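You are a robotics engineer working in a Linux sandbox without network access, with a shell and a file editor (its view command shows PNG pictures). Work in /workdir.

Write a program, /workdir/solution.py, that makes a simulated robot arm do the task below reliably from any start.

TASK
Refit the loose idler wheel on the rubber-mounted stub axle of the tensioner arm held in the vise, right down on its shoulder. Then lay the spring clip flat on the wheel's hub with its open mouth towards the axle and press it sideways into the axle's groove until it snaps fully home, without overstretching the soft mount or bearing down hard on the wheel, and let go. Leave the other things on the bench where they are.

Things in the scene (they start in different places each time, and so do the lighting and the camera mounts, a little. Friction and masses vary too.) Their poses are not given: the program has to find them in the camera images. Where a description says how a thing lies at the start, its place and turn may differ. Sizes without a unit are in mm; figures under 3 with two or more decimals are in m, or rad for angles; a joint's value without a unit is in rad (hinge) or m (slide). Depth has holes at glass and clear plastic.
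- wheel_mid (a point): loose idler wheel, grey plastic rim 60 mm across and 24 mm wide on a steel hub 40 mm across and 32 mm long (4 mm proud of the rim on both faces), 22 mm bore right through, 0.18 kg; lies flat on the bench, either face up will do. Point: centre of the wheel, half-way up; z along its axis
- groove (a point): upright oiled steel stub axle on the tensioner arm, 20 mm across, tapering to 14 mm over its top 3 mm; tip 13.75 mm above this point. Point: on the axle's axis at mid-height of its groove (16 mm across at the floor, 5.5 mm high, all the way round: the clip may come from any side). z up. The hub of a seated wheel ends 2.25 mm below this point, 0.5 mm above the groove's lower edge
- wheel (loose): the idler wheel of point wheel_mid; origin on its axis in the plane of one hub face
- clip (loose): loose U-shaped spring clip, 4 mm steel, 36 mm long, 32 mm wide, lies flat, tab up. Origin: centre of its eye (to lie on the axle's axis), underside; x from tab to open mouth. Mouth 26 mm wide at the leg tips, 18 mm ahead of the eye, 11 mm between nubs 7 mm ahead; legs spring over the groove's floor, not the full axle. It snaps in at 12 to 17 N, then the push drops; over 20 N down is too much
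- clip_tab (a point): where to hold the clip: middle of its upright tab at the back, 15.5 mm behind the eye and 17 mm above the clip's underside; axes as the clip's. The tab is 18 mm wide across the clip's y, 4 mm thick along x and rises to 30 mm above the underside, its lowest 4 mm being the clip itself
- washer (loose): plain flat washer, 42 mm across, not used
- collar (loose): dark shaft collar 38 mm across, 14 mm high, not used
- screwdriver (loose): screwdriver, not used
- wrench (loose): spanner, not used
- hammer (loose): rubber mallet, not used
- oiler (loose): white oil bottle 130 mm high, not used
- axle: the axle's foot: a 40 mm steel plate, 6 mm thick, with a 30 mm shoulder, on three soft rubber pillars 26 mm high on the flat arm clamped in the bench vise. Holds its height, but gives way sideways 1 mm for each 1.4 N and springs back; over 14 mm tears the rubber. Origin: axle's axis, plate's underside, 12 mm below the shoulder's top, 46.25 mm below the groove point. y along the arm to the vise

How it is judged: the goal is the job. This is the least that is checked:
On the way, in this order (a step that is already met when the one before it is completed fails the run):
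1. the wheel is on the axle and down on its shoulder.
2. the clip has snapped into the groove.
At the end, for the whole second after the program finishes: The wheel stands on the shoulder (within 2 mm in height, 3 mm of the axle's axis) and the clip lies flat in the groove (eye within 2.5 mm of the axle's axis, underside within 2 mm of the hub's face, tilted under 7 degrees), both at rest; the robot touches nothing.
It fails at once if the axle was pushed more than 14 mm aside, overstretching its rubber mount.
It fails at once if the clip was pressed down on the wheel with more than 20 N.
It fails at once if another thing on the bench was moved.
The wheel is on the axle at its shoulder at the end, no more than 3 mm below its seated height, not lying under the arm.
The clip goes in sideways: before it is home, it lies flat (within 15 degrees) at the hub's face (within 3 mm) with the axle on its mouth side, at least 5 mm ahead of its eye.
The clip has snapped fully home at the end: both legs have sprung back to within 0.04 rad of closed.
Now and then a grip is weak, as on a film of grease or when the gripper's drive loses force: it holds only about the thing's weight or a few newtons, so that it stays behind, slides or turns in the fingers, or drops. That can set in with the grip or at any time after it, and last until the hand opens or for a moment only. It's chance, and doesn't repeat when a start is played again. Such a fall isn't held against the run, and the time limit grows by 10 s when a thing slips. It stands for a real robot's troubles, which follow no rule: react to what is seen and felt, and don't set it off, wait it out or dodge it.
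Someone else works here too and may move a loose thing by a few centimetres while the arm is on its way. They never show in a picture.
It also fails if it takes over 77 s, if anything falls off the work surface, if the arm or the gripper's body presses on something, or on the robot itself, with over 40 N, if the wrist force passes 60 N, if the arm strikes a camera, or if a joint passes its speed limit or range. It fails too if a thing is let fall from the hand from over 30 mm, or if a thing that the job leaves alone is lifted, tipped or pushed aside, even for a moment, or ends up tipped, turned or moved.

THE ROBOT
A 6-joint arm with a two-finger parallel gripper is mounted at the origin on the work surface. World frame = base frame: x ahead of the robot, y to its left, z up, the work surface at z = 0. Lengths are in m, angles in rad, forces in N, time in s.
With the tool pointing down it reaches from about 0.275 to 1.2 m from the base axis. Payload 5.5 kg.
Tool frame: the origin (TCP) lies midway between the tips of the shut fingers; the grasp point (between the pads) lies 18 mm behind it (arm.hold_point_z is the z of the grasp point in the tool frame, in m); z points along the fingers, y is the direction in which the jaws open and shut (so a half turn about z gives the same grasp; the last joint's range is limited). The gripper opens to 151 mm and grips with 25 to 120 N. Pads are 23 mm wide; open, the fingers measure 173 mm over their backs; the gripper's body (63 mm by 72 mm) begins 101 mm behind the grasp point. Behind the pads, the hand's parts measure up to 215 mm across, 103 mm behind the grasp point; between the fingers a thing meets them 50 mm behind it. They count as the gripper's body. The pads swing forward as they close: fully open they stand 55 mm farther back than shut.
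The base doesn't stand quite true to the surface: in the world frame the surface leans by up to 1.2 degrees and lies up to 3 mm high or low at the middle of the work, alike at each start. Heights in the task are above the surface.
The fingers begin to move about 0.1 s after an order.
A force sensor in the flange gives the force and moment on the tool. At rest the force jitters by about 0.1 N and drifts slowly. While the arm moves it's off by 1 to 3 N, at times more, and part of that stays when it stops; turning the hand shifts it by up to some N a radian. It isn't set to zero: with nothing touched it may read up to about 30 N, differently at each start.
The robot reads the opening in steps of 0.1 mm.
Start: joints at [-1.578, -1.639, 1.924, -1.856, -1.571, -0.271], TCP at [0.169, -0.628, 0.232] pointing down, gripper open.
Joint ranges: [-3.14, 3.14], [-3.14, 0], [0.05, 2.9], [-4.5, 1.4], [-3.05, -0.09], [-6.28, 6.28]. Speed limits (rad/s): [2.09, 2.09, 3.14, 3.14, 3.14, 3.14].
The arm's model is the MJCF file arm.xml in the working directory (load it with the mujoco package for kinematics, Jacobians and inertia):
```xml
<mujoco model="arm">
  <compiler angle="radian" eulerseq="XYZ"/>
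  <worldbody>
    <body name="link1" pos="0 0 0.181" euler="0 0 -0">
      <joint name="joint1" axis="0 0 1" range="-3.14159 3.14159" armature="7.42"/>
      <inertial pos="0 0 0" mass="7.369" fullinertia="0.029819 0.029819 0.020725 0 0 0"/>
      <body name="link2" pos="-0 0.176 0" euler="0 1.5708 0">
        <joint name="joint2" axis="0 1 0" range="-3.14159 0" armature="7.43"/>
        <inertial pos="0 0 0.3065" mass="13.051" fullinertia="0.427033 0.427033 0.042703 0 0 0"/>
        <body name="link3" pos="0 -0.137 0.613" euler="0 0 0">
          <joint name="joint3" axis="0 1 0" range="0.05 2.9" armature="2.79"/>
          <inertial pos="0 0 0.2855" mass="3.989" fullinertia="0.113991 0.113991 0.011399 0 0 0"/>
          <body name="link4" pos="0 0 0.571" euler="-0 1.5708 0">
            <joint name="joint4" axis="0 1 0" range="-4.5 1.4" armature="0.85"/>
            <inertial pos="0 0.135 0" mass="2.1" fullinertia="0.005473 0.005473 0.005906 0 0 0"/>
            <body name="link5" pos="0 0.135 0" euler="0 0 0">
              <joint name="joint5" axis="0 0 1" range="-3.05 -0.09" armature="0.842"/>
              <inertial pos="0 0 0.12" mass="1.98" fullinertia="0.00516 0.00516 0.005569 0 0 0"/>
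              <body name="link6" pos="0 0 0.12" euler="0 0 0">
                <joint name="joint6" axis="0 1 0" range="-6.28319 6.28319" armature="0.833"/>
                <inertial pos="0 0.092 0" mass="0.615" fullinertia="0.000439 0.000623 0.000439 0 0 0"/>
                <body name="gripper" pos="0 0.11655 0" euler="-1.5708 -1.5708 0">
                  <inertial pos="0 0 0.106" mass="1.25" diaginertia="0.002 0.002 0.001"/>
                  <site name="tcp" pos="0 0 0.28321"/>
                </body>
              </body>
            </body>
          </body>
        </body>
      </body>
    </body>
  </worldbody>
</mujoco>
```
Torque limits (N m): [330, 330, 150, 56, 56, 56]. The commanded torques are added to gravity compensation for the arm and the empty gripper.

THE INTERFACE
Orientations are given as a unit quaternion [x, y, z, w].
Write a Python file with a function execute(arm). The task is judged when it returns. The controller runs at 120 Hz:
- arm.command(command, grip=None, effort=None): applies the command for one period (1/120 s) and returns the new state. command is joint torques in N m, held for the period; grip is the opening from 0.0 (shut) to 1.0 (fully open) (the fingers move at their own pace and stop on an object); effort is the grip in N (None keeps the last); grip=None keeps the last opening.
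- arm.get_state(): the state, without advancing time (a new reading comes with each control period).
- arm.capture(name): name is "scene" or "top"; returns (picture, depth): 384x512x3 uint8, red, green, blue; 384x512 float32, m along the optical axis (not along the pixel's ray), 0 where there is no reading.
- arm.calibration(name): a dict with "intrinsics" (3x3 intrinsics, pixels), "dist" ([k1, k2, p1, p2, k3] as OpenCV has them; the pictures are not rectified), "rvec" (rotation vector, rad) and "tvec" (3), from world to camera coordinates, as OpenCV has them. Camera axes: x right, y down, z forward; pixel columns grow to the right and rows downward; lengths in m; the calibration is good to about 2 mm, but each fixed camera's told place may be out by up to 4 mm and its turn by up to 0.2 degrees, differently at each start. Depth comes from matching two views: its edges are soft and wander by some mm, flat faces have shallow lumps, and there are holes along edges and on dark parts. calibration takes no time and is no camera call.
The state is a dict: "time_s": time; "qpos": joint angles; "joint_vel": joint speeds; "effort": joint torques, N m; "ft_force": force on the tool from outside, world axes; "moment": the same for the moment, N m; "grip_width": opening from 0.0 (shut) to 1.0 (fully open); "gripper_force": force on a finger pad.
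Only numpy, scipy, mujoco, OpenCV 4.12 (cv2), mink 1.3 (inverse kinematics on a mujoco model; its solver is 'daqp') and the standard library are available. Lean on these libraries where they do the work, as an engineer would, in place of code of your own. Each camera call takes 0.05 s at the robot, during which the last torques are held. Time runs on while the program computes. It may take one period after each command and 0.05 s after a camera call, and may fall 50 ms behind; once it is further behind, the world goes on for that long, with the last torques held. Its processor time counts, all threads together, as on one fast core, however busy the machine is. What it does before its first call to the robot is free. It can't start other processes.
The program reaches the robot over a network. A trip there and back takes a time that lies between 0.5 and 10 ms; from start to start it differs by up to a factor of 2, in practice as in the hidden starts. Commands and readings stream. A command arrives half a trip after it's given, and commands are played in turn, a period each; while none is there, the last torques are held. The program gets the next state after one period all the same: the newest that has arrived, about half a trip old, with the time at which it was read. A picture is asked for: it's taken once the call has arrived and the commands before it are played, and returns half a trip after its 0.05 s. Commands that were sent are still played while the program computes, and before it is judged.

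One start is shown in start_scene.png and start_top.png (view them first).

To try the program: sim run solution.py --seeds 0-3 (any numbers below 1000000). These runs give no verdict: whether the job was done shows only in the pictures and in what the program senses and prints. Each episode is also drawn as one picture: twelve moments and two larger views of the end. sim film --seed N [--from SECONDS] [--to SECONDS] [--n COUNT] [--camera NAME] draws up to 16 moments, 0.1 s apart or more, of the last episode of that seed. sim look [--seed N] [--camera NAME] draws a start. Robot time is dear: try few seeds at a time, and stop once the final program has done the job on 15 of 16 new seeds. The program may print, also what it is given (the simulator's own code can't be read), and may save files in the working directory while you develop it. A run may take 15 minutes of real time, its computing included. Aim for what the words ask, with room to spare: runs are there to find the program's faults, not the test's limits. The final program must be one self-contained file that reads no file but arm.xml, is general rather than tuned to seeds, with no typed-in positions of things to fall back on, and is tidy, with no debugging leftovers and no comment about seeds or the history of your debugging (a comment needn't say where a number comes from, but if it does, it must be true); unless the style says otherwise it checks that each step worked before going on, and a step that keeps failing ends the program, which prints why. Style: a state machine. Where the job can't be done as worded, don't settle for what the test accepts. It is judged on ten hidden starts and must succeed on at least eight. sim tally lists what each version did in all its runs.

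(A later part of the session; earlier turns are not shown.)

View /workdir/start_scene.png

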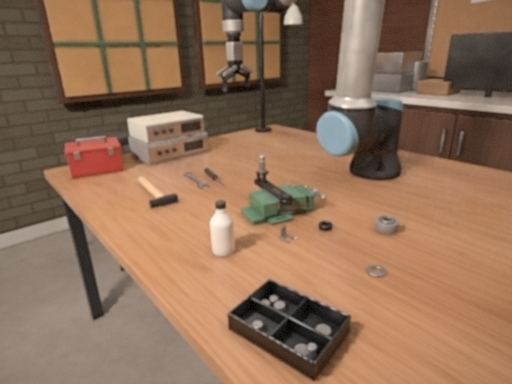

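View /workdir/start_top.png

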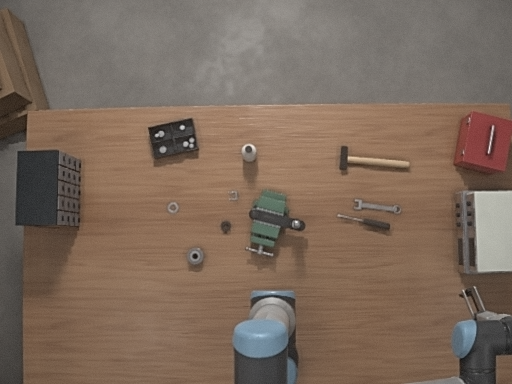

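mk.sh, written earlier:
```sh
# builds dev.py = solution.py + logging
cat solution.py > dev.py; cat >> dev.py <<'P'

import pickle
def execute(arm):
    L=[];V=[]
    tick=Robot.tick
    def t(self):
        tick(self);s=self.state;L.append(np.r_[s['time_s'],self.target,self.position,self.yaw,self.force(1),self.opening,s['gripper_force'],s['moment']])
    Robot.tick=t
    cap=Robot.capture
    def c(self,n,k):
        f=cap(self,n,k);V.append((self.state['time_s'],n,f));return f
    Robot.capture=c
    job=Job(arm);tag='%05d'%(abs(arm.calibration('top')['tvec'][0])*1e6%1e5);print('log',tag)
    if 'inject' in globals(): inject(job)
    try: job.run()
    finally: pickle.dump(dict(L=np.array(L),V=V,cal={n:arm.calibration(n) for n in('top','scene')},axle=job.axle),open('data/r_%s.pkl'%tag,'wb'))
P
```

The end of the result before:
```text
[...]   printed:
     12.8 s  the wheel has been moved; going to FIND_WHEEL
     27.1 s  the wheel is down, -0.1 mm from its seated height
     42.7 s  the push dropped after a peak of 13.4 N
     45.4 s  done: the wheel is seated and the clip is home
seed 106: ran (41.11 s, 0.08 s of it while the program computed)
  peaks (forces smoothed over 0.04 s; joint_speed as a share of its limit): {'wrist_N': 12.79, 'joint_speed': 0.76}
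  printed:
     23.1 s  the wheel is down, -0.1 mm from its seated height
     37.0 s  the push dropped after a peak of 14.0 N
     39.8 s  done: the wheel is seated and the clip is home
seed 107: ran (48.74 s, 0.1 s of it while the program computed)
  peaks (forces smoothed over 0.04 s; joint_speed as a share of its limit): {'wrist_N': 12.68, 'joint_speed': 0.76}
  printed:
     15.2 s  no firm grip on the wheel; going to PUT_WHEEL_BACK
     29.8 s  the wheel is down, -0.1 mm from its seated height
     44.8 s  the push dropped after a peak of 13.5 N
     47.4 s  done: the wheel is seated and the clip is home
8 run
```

```bash
cd /workdir; sim run solution.py --seeds 108-115 | grep -v drawn; python - <<'E'
import cv2,glob,numpy as np
F=[glob.glob(f'pics/film_*_{s}.png')[0] for s in range(100,116)]
I=[cv2.resize(cv2.imread(f)[835:965,810:965],None,fx=2.5,fy=2.5,interpolation=cv2.INTER_CUBIC) for f in F]
cv2.imwrite('v.png',np.vstack([np.hstack(I[k:k+4]) for k in range(0,16,4)]))
E
sh mk.sh; sim run dev.py --seeds 104; sim tally
```

View /workdir/v.png

```text
seed 108: ran (48.88 s, 0.17 s of it while the program computed)
  peaks (forces smoothed over 0.04 s; joint_speed as a share of its limit): {'wrist_N': 12.62, 'joint_speed': 0.76}; upsets: ['wheel was moved 27 mm at 12.1 s']
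  printed:
     13.5 s  the wheel has been moved; going to FIND_WHEEL
     28.1 s  the wheel is down, -0.1 mm from its seated height
     44.8 s  the push dropped after a peak of 13.0 N
     47.6 s  done: the wheel is seated and the clip is home
seed 109: ran (49.9 s, 0.16 s of it while the program computed)
  peaks (forces smoothed over 0.04 s; joint_speed as a share of its limit): {'wrist_N': 11.82, 'joint_speed': 0.76}
  printed:
     15.6 s  no firm grip on the wheel; going to PUT_WHEEL_BACK
     31.5 s  the wheel is down, -0.1 mm from its seated height
     45.8 s  the push dropped after a peak of 12.1 N
     48.6 s  done: the wheel is seated and the clip is home
seed 110: ran (50.23 s, 0.23 s of it while the program computed)
  peaks (forces smoothed over 0.04 s; joint_speed as a share of its limit): {'wrist_N': 12.79, 'joint_speed': 0.76}
  printed:
     22.8 s  the wheel is down, -0.1 mm from its seated height
     29.1 s  no firm grip on the clip; going to PUT_CLIP_BACK
     46.2 s  the push dropped after a peak of 13.4 N
     48.9 s  done: the wheel is seated and the clip is home
seed 111: ran (41.66 s, 0.21 s of it while the program computed)
  peaks (forces smoothed over 0.04 s; joint_speed as a share of its limit): {'wrist_N': 12.32, 'joint_speed': 0.76}
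  printed:
     22.8 s  the wheel is down, -0.1 mm from its seated height
     37.7 s  the push dropped after a peak of 13.2 N
     40.4 s  done: the wheel is seated and the clip is home
seed 112: ran (42.33 s, 0.14 s of it while the program computed)
  peaks (forces smoothed over 0.04 s; joint_speed as a share of its limit): {'wrist_N': 12.96, 'joint_speed': 0.76}
  printed:
     23.6 s  the wheel is down, -0.1 mm from its seated height
     38.4 s  the push dropped after a peak of 13.4 N
     41.0 s  done: the wheel is seated and the clip is home
seed 113: ran (40.91 s, 0.19 s of it while the program computed)
  peaks (forces smoothed over 0.04 s; joint_speed as a share of its limit): {'wrist_N': 12.33, 'joint_speed': 0.76}
  printed:
     22.5 s  the wheel is down, -0.1 mm from its seated height
     36.8 s  the push dropped after a peak of 13.1 N
     39.6 s  done: the wheel is seated and the clip is home
seed 114: ran (42.03 s, 0.09 s of it while the program computed)
  peaks (forces smoothed over 0.04 s; joint_speed as a share of its limit): {'wrist_N': 12.51, 'joint_speed': 0.76}
  printed:
     22.5 s  the wheel is down, -0.1 mm from its seated height
     38.1 s  the push dropped after a peak of 13.3 N
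     40.7 s  done: the wheel is seated and the clip is home
seed 115: ran (42.43 s, 0.17 s of it while the program computed)
  peaks (forces smoothed over 0.04 s; joint_speed as a share of its limit): {'wrist_N': 12.95, 'joint_speed': 0.76}
  printed:
     23.4 s  the wheel is down, -0.1 mm from its seated height
     38.4 s  the push dropped after a peak of 13.8 N
     41.1 s  done: the wheel is seated and the clip is home
8 run
seed 104: ran (42.08 s, 0.13 s of it while the program computed)
  peaks (forces smoothed over 0.04 s; joint_speed as a share of its limit): {'wrist_N': 12.36, 'joint_speed': 0.76}
  printed:
    log 09502
     22.9 s  the wheel is down, -0.1 mm from its seated height
     38.1 s  the push dropped after a peak of 12.8 N
     40.8 s  done: the wheel is seated and the clip is home
seed 104 drawn, picture: /workdir/pics/film_56_104.png
1 run
versions 1-1: 4 runs
version 2, grab.py: 12 runs, on seeds 5-16; peak wrist force 0 N, highest fall 0 mm, largest shift of a thing to be left alone 0 mm
version 3, ctl.py: 1 runs, on seeds 0; peak wrist force 2 N, highest fall 0 mm, largest shift of a thing to be left alone 0 mm
version 4, dev.py: 1 runs, on seeds 0; peak wrist force 16 N, highest fall 9 mm, largest shift of a thing to be left alone 0 mm
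version 5, dev.py: 7 runs, on seeds 0-6; peak wrist force 19 N, highest fall 0 mm, largest shift of a thing to be left alone 0 mm
version 6, dev.py: 1 runs, on seeds 1; peak wrist force 17 N, highest fall 1 mm, largest shift of a thing to be left alone 0 mm
version 7, dev.py: 1 runs, on seeds 1; peak wrist force 12 N, highest fall 0 mm, largest shift of a thing to be left alone 0 mm
version 8, dev.py: 8 runs, on seeds 7-14; peak wrist force 13 N, highest fall 0 mm, largest shift of a thing to be left alone 0 mm
version 9, f1.py: 1 runs, on seeds 4; peak wrist force 11 N, highest fall 95 mm, largest shift of a thing to be left alone 0 mm
version 10, f2.py: 2 runs, on seeds 6-7; peak wrist force 13 N, highest fall 143 mm, largest shift of a thing to be left alone 53 mm
version 11, f1.py: 1 runs, on seeds 4; peak wrist force 12 N, highest fall 0 mm, largest shift of a thing to be left alone 0 mm
version 12, solution.py as it stands: 16 runs, on seeds 100-115; peak wrist force 13 N, highest fall 2 mm, largest shift of a thing to be left alone 0 mm
version 13, dev.py: 1 runs, on seeds 104; peak wrist force 12 N, highest fall 0 mm, largest shift of a thing to be left alone 0 mm
```

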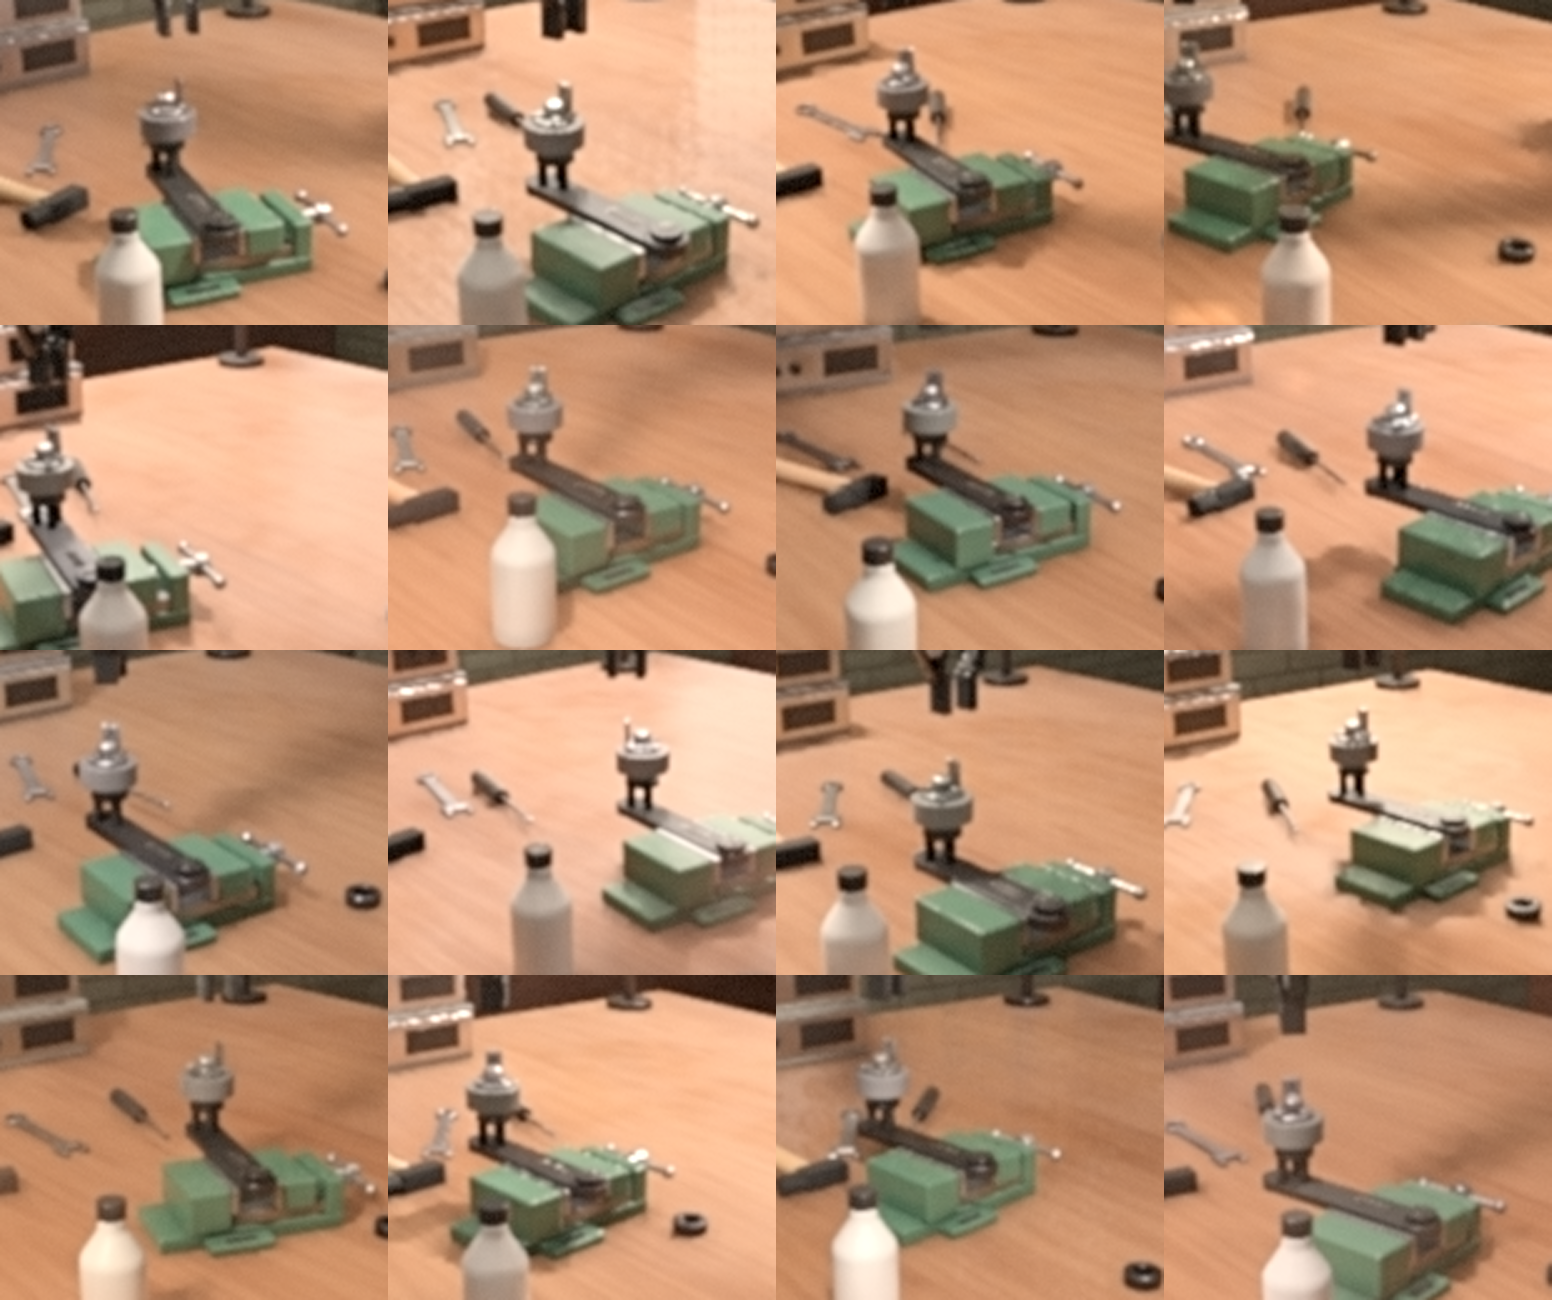

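```bash
cd /workdir; a=$(sim film --seed 6 --from 16.4 --to 18.5 --n 8 --camera scene | awk '{print $NF}'); cp $a a.png; b=$(sim film --seed 7 --from 15.3 --to 17.4 --n 8 --camera scene| awk '{print $NF}'); cp $b b.png; python - <<'E'
import cv2,numpy as np
R=[]
for f in 'ab':
    I=cv2.imread(f+'.png');w=I.shape[1]//4;h=w*3//4
    for r in range(2):R.append(np.hstack([cv2.resize(I[r*h:(r+1)*h,c*w:(c+1)*w][int(h*.3):int(h*.9),int(w*.4):int(w*.9)],(400,360),interpolation=cv2.INTER_CUBIC) for c in range(4)]))
cv2.imwrite('v.png',np.vstack(R))
E
mkdir -p scratch; mv a.png b.png ctl.* dev.py ed.py f1.py f2.py grab.py inj*.txt mk.sh part_*.py pl.py tv*.py view*.py v_*.png data scratch/; sim tally | grep stands
```

View /workdir/v.png

```text
version 12, solution.py as it stands: 16 runs, on seeds 100-115; peak wrist force 13 N, highest fall 2 mm, largest shift of a thing to be left alone 0 mm
```

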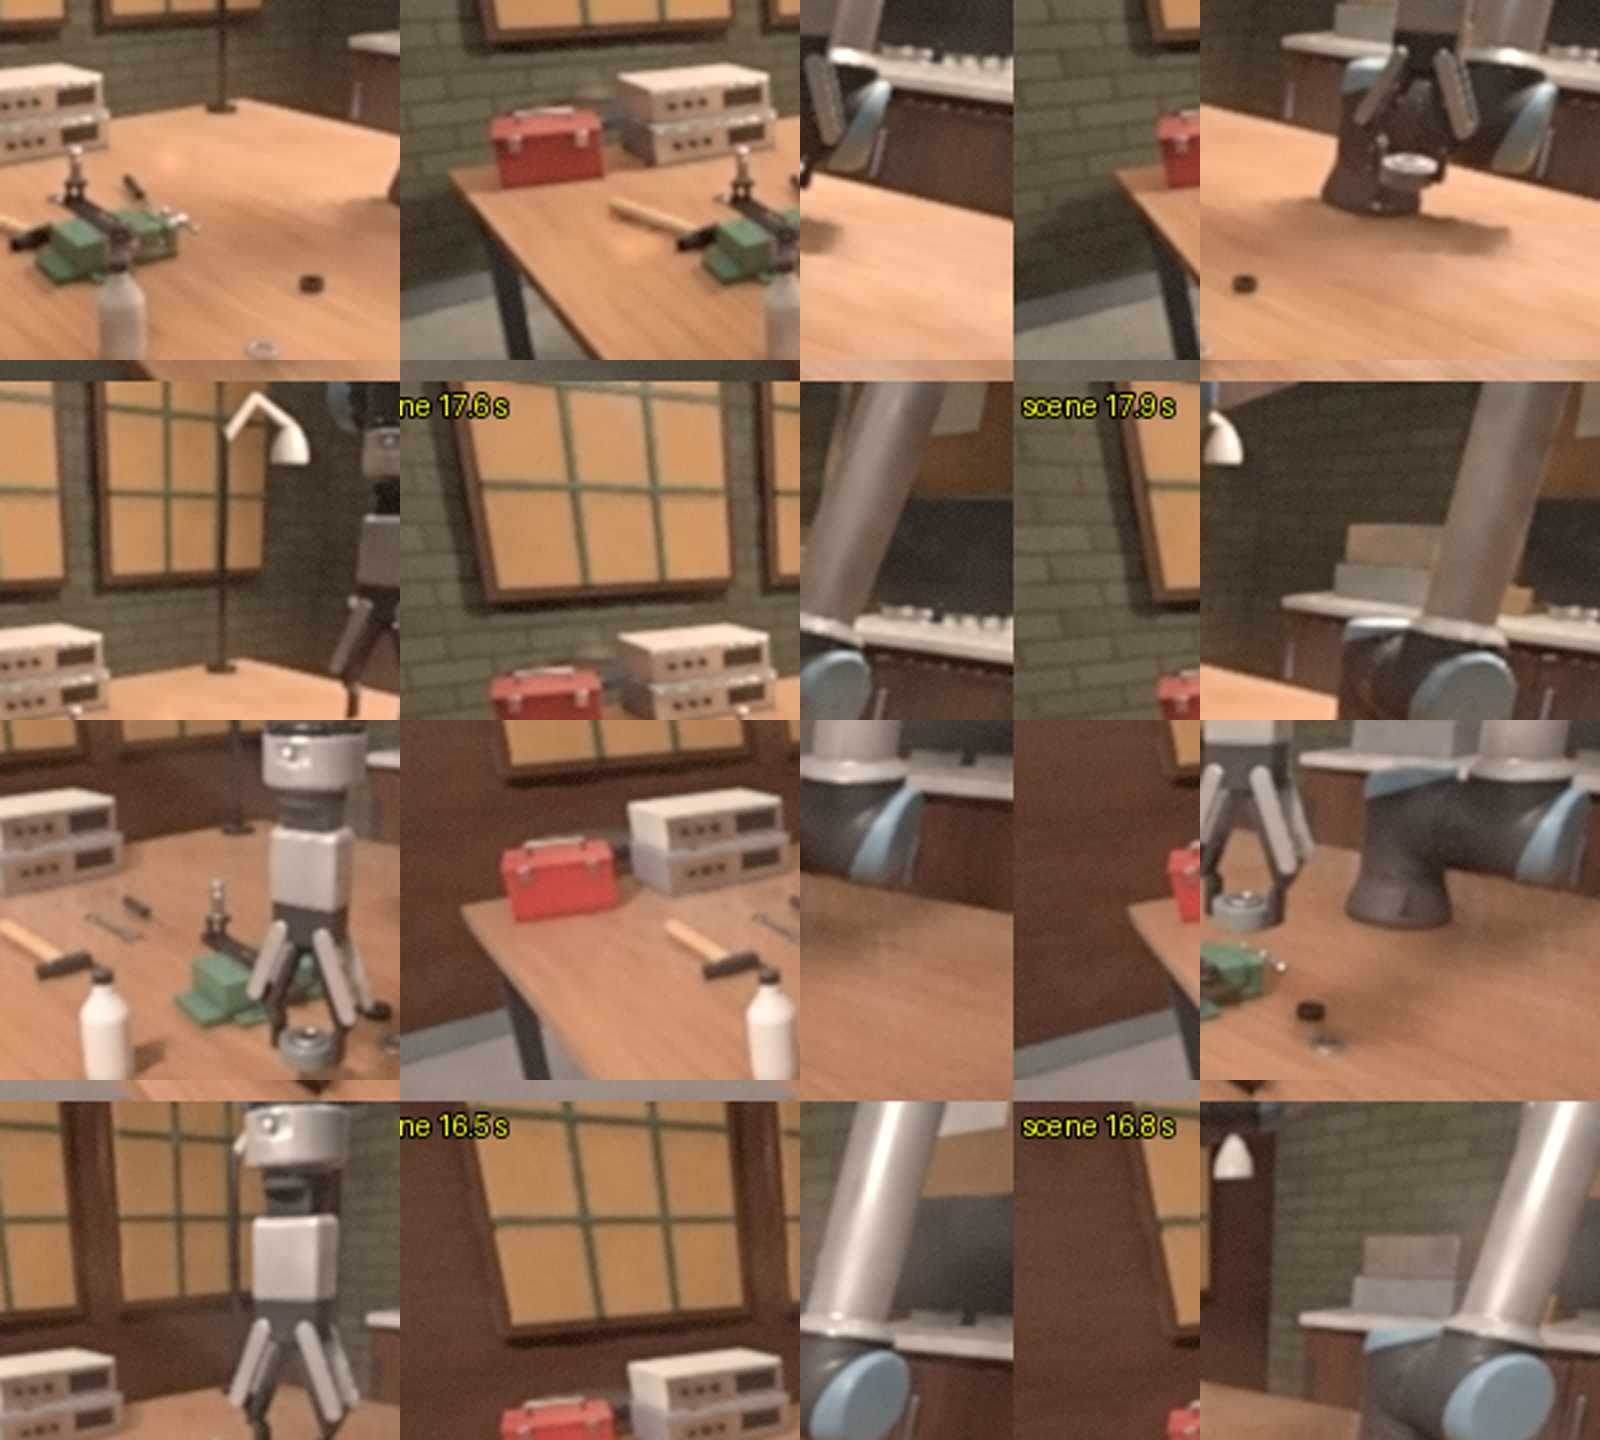

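```bash
cd /workdir; python - <<'E'
import cv2,numpy as np
R=[]
for s in (6,7):
    I=cv2.imread(f'pics/film_38_{s}.png')
    for r in range(3):R.append(np.hstack([cv2.resize(I[r*225+105:r*225+190,c*300+105:c*300+235],None,fx=3,fy=3,interpolation=cv2.INTER_CUBIC) for c in range(4)]))
cv2.imwrite('v.png',np.vstack(R))
E
```

View /workdir/v.png

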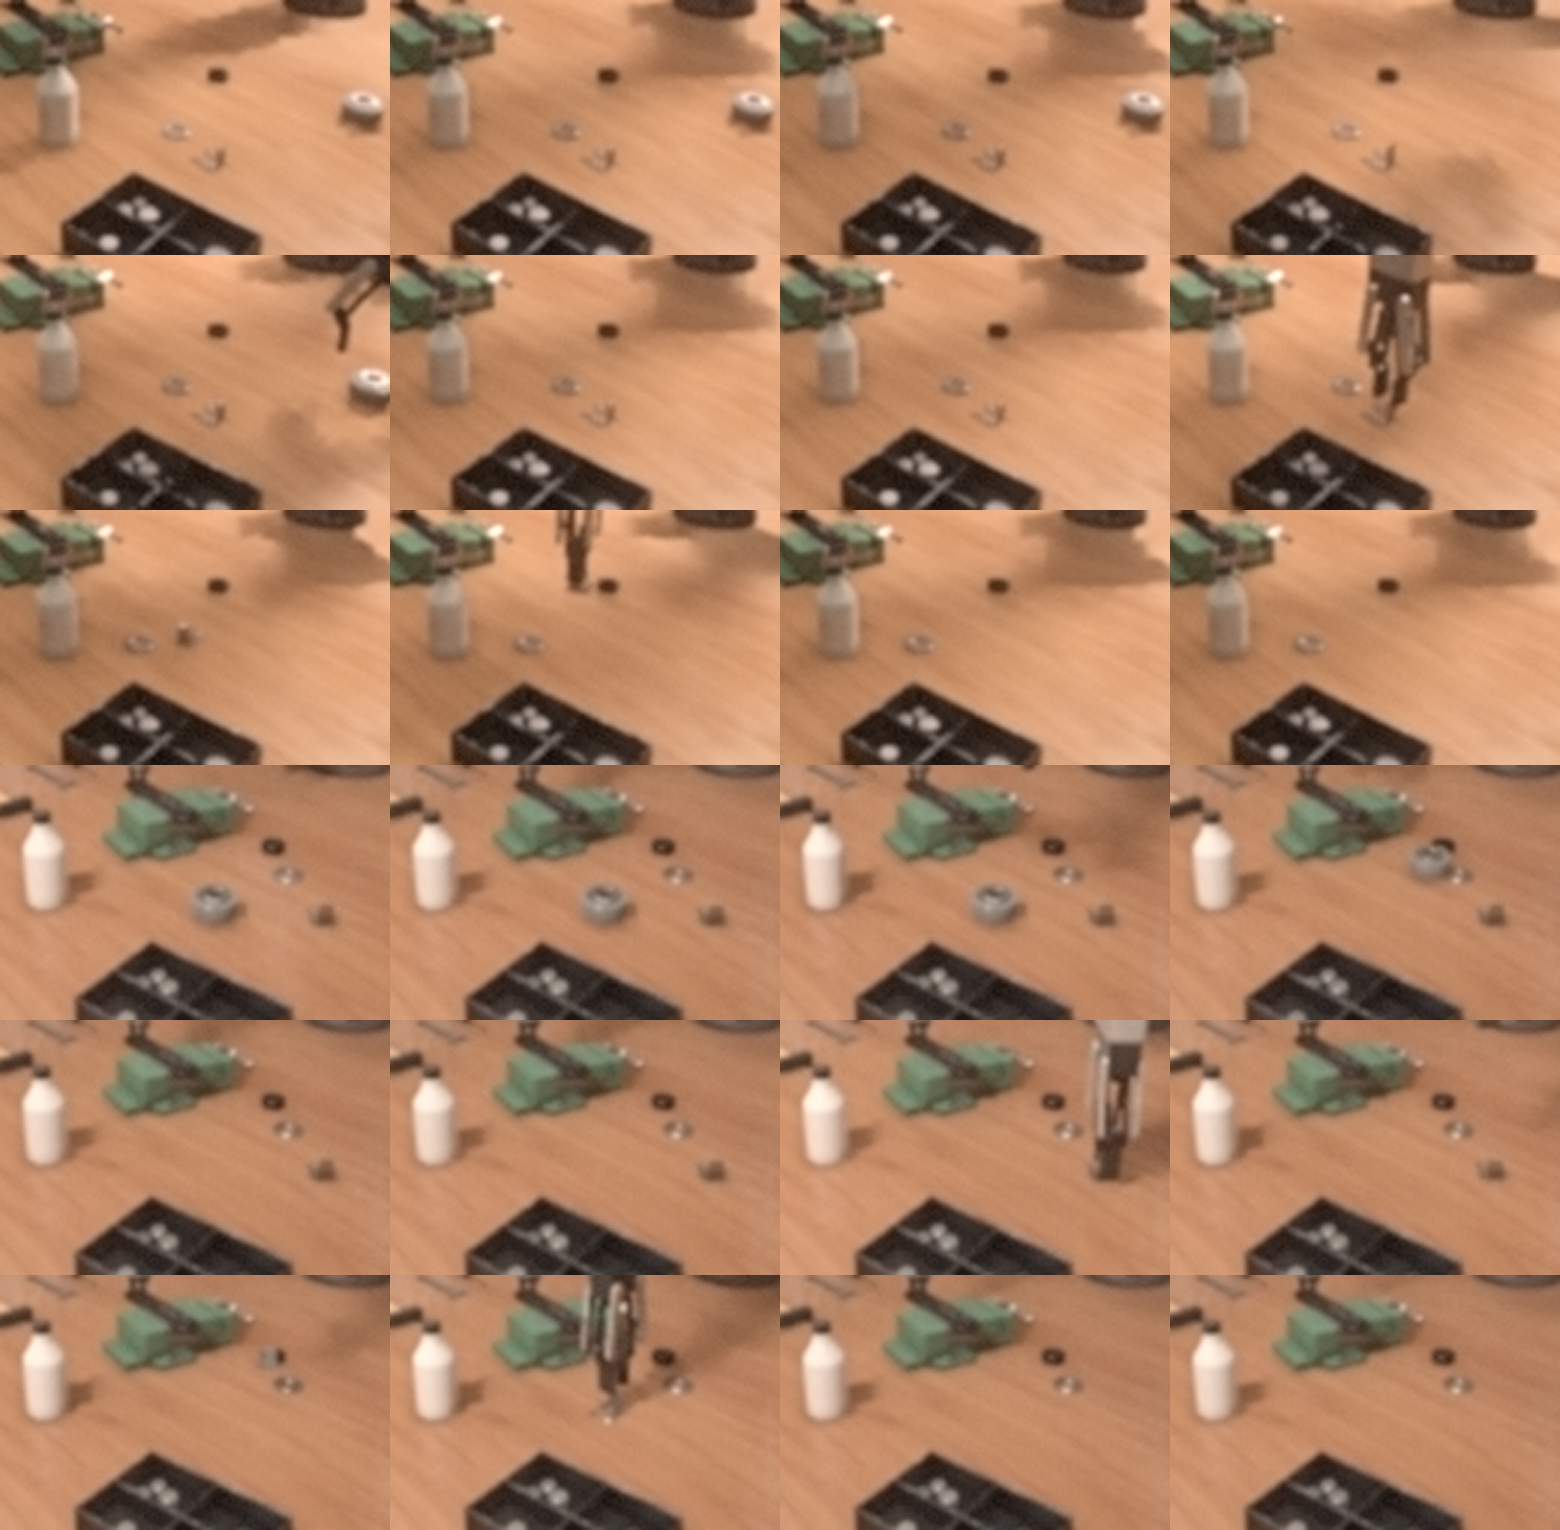

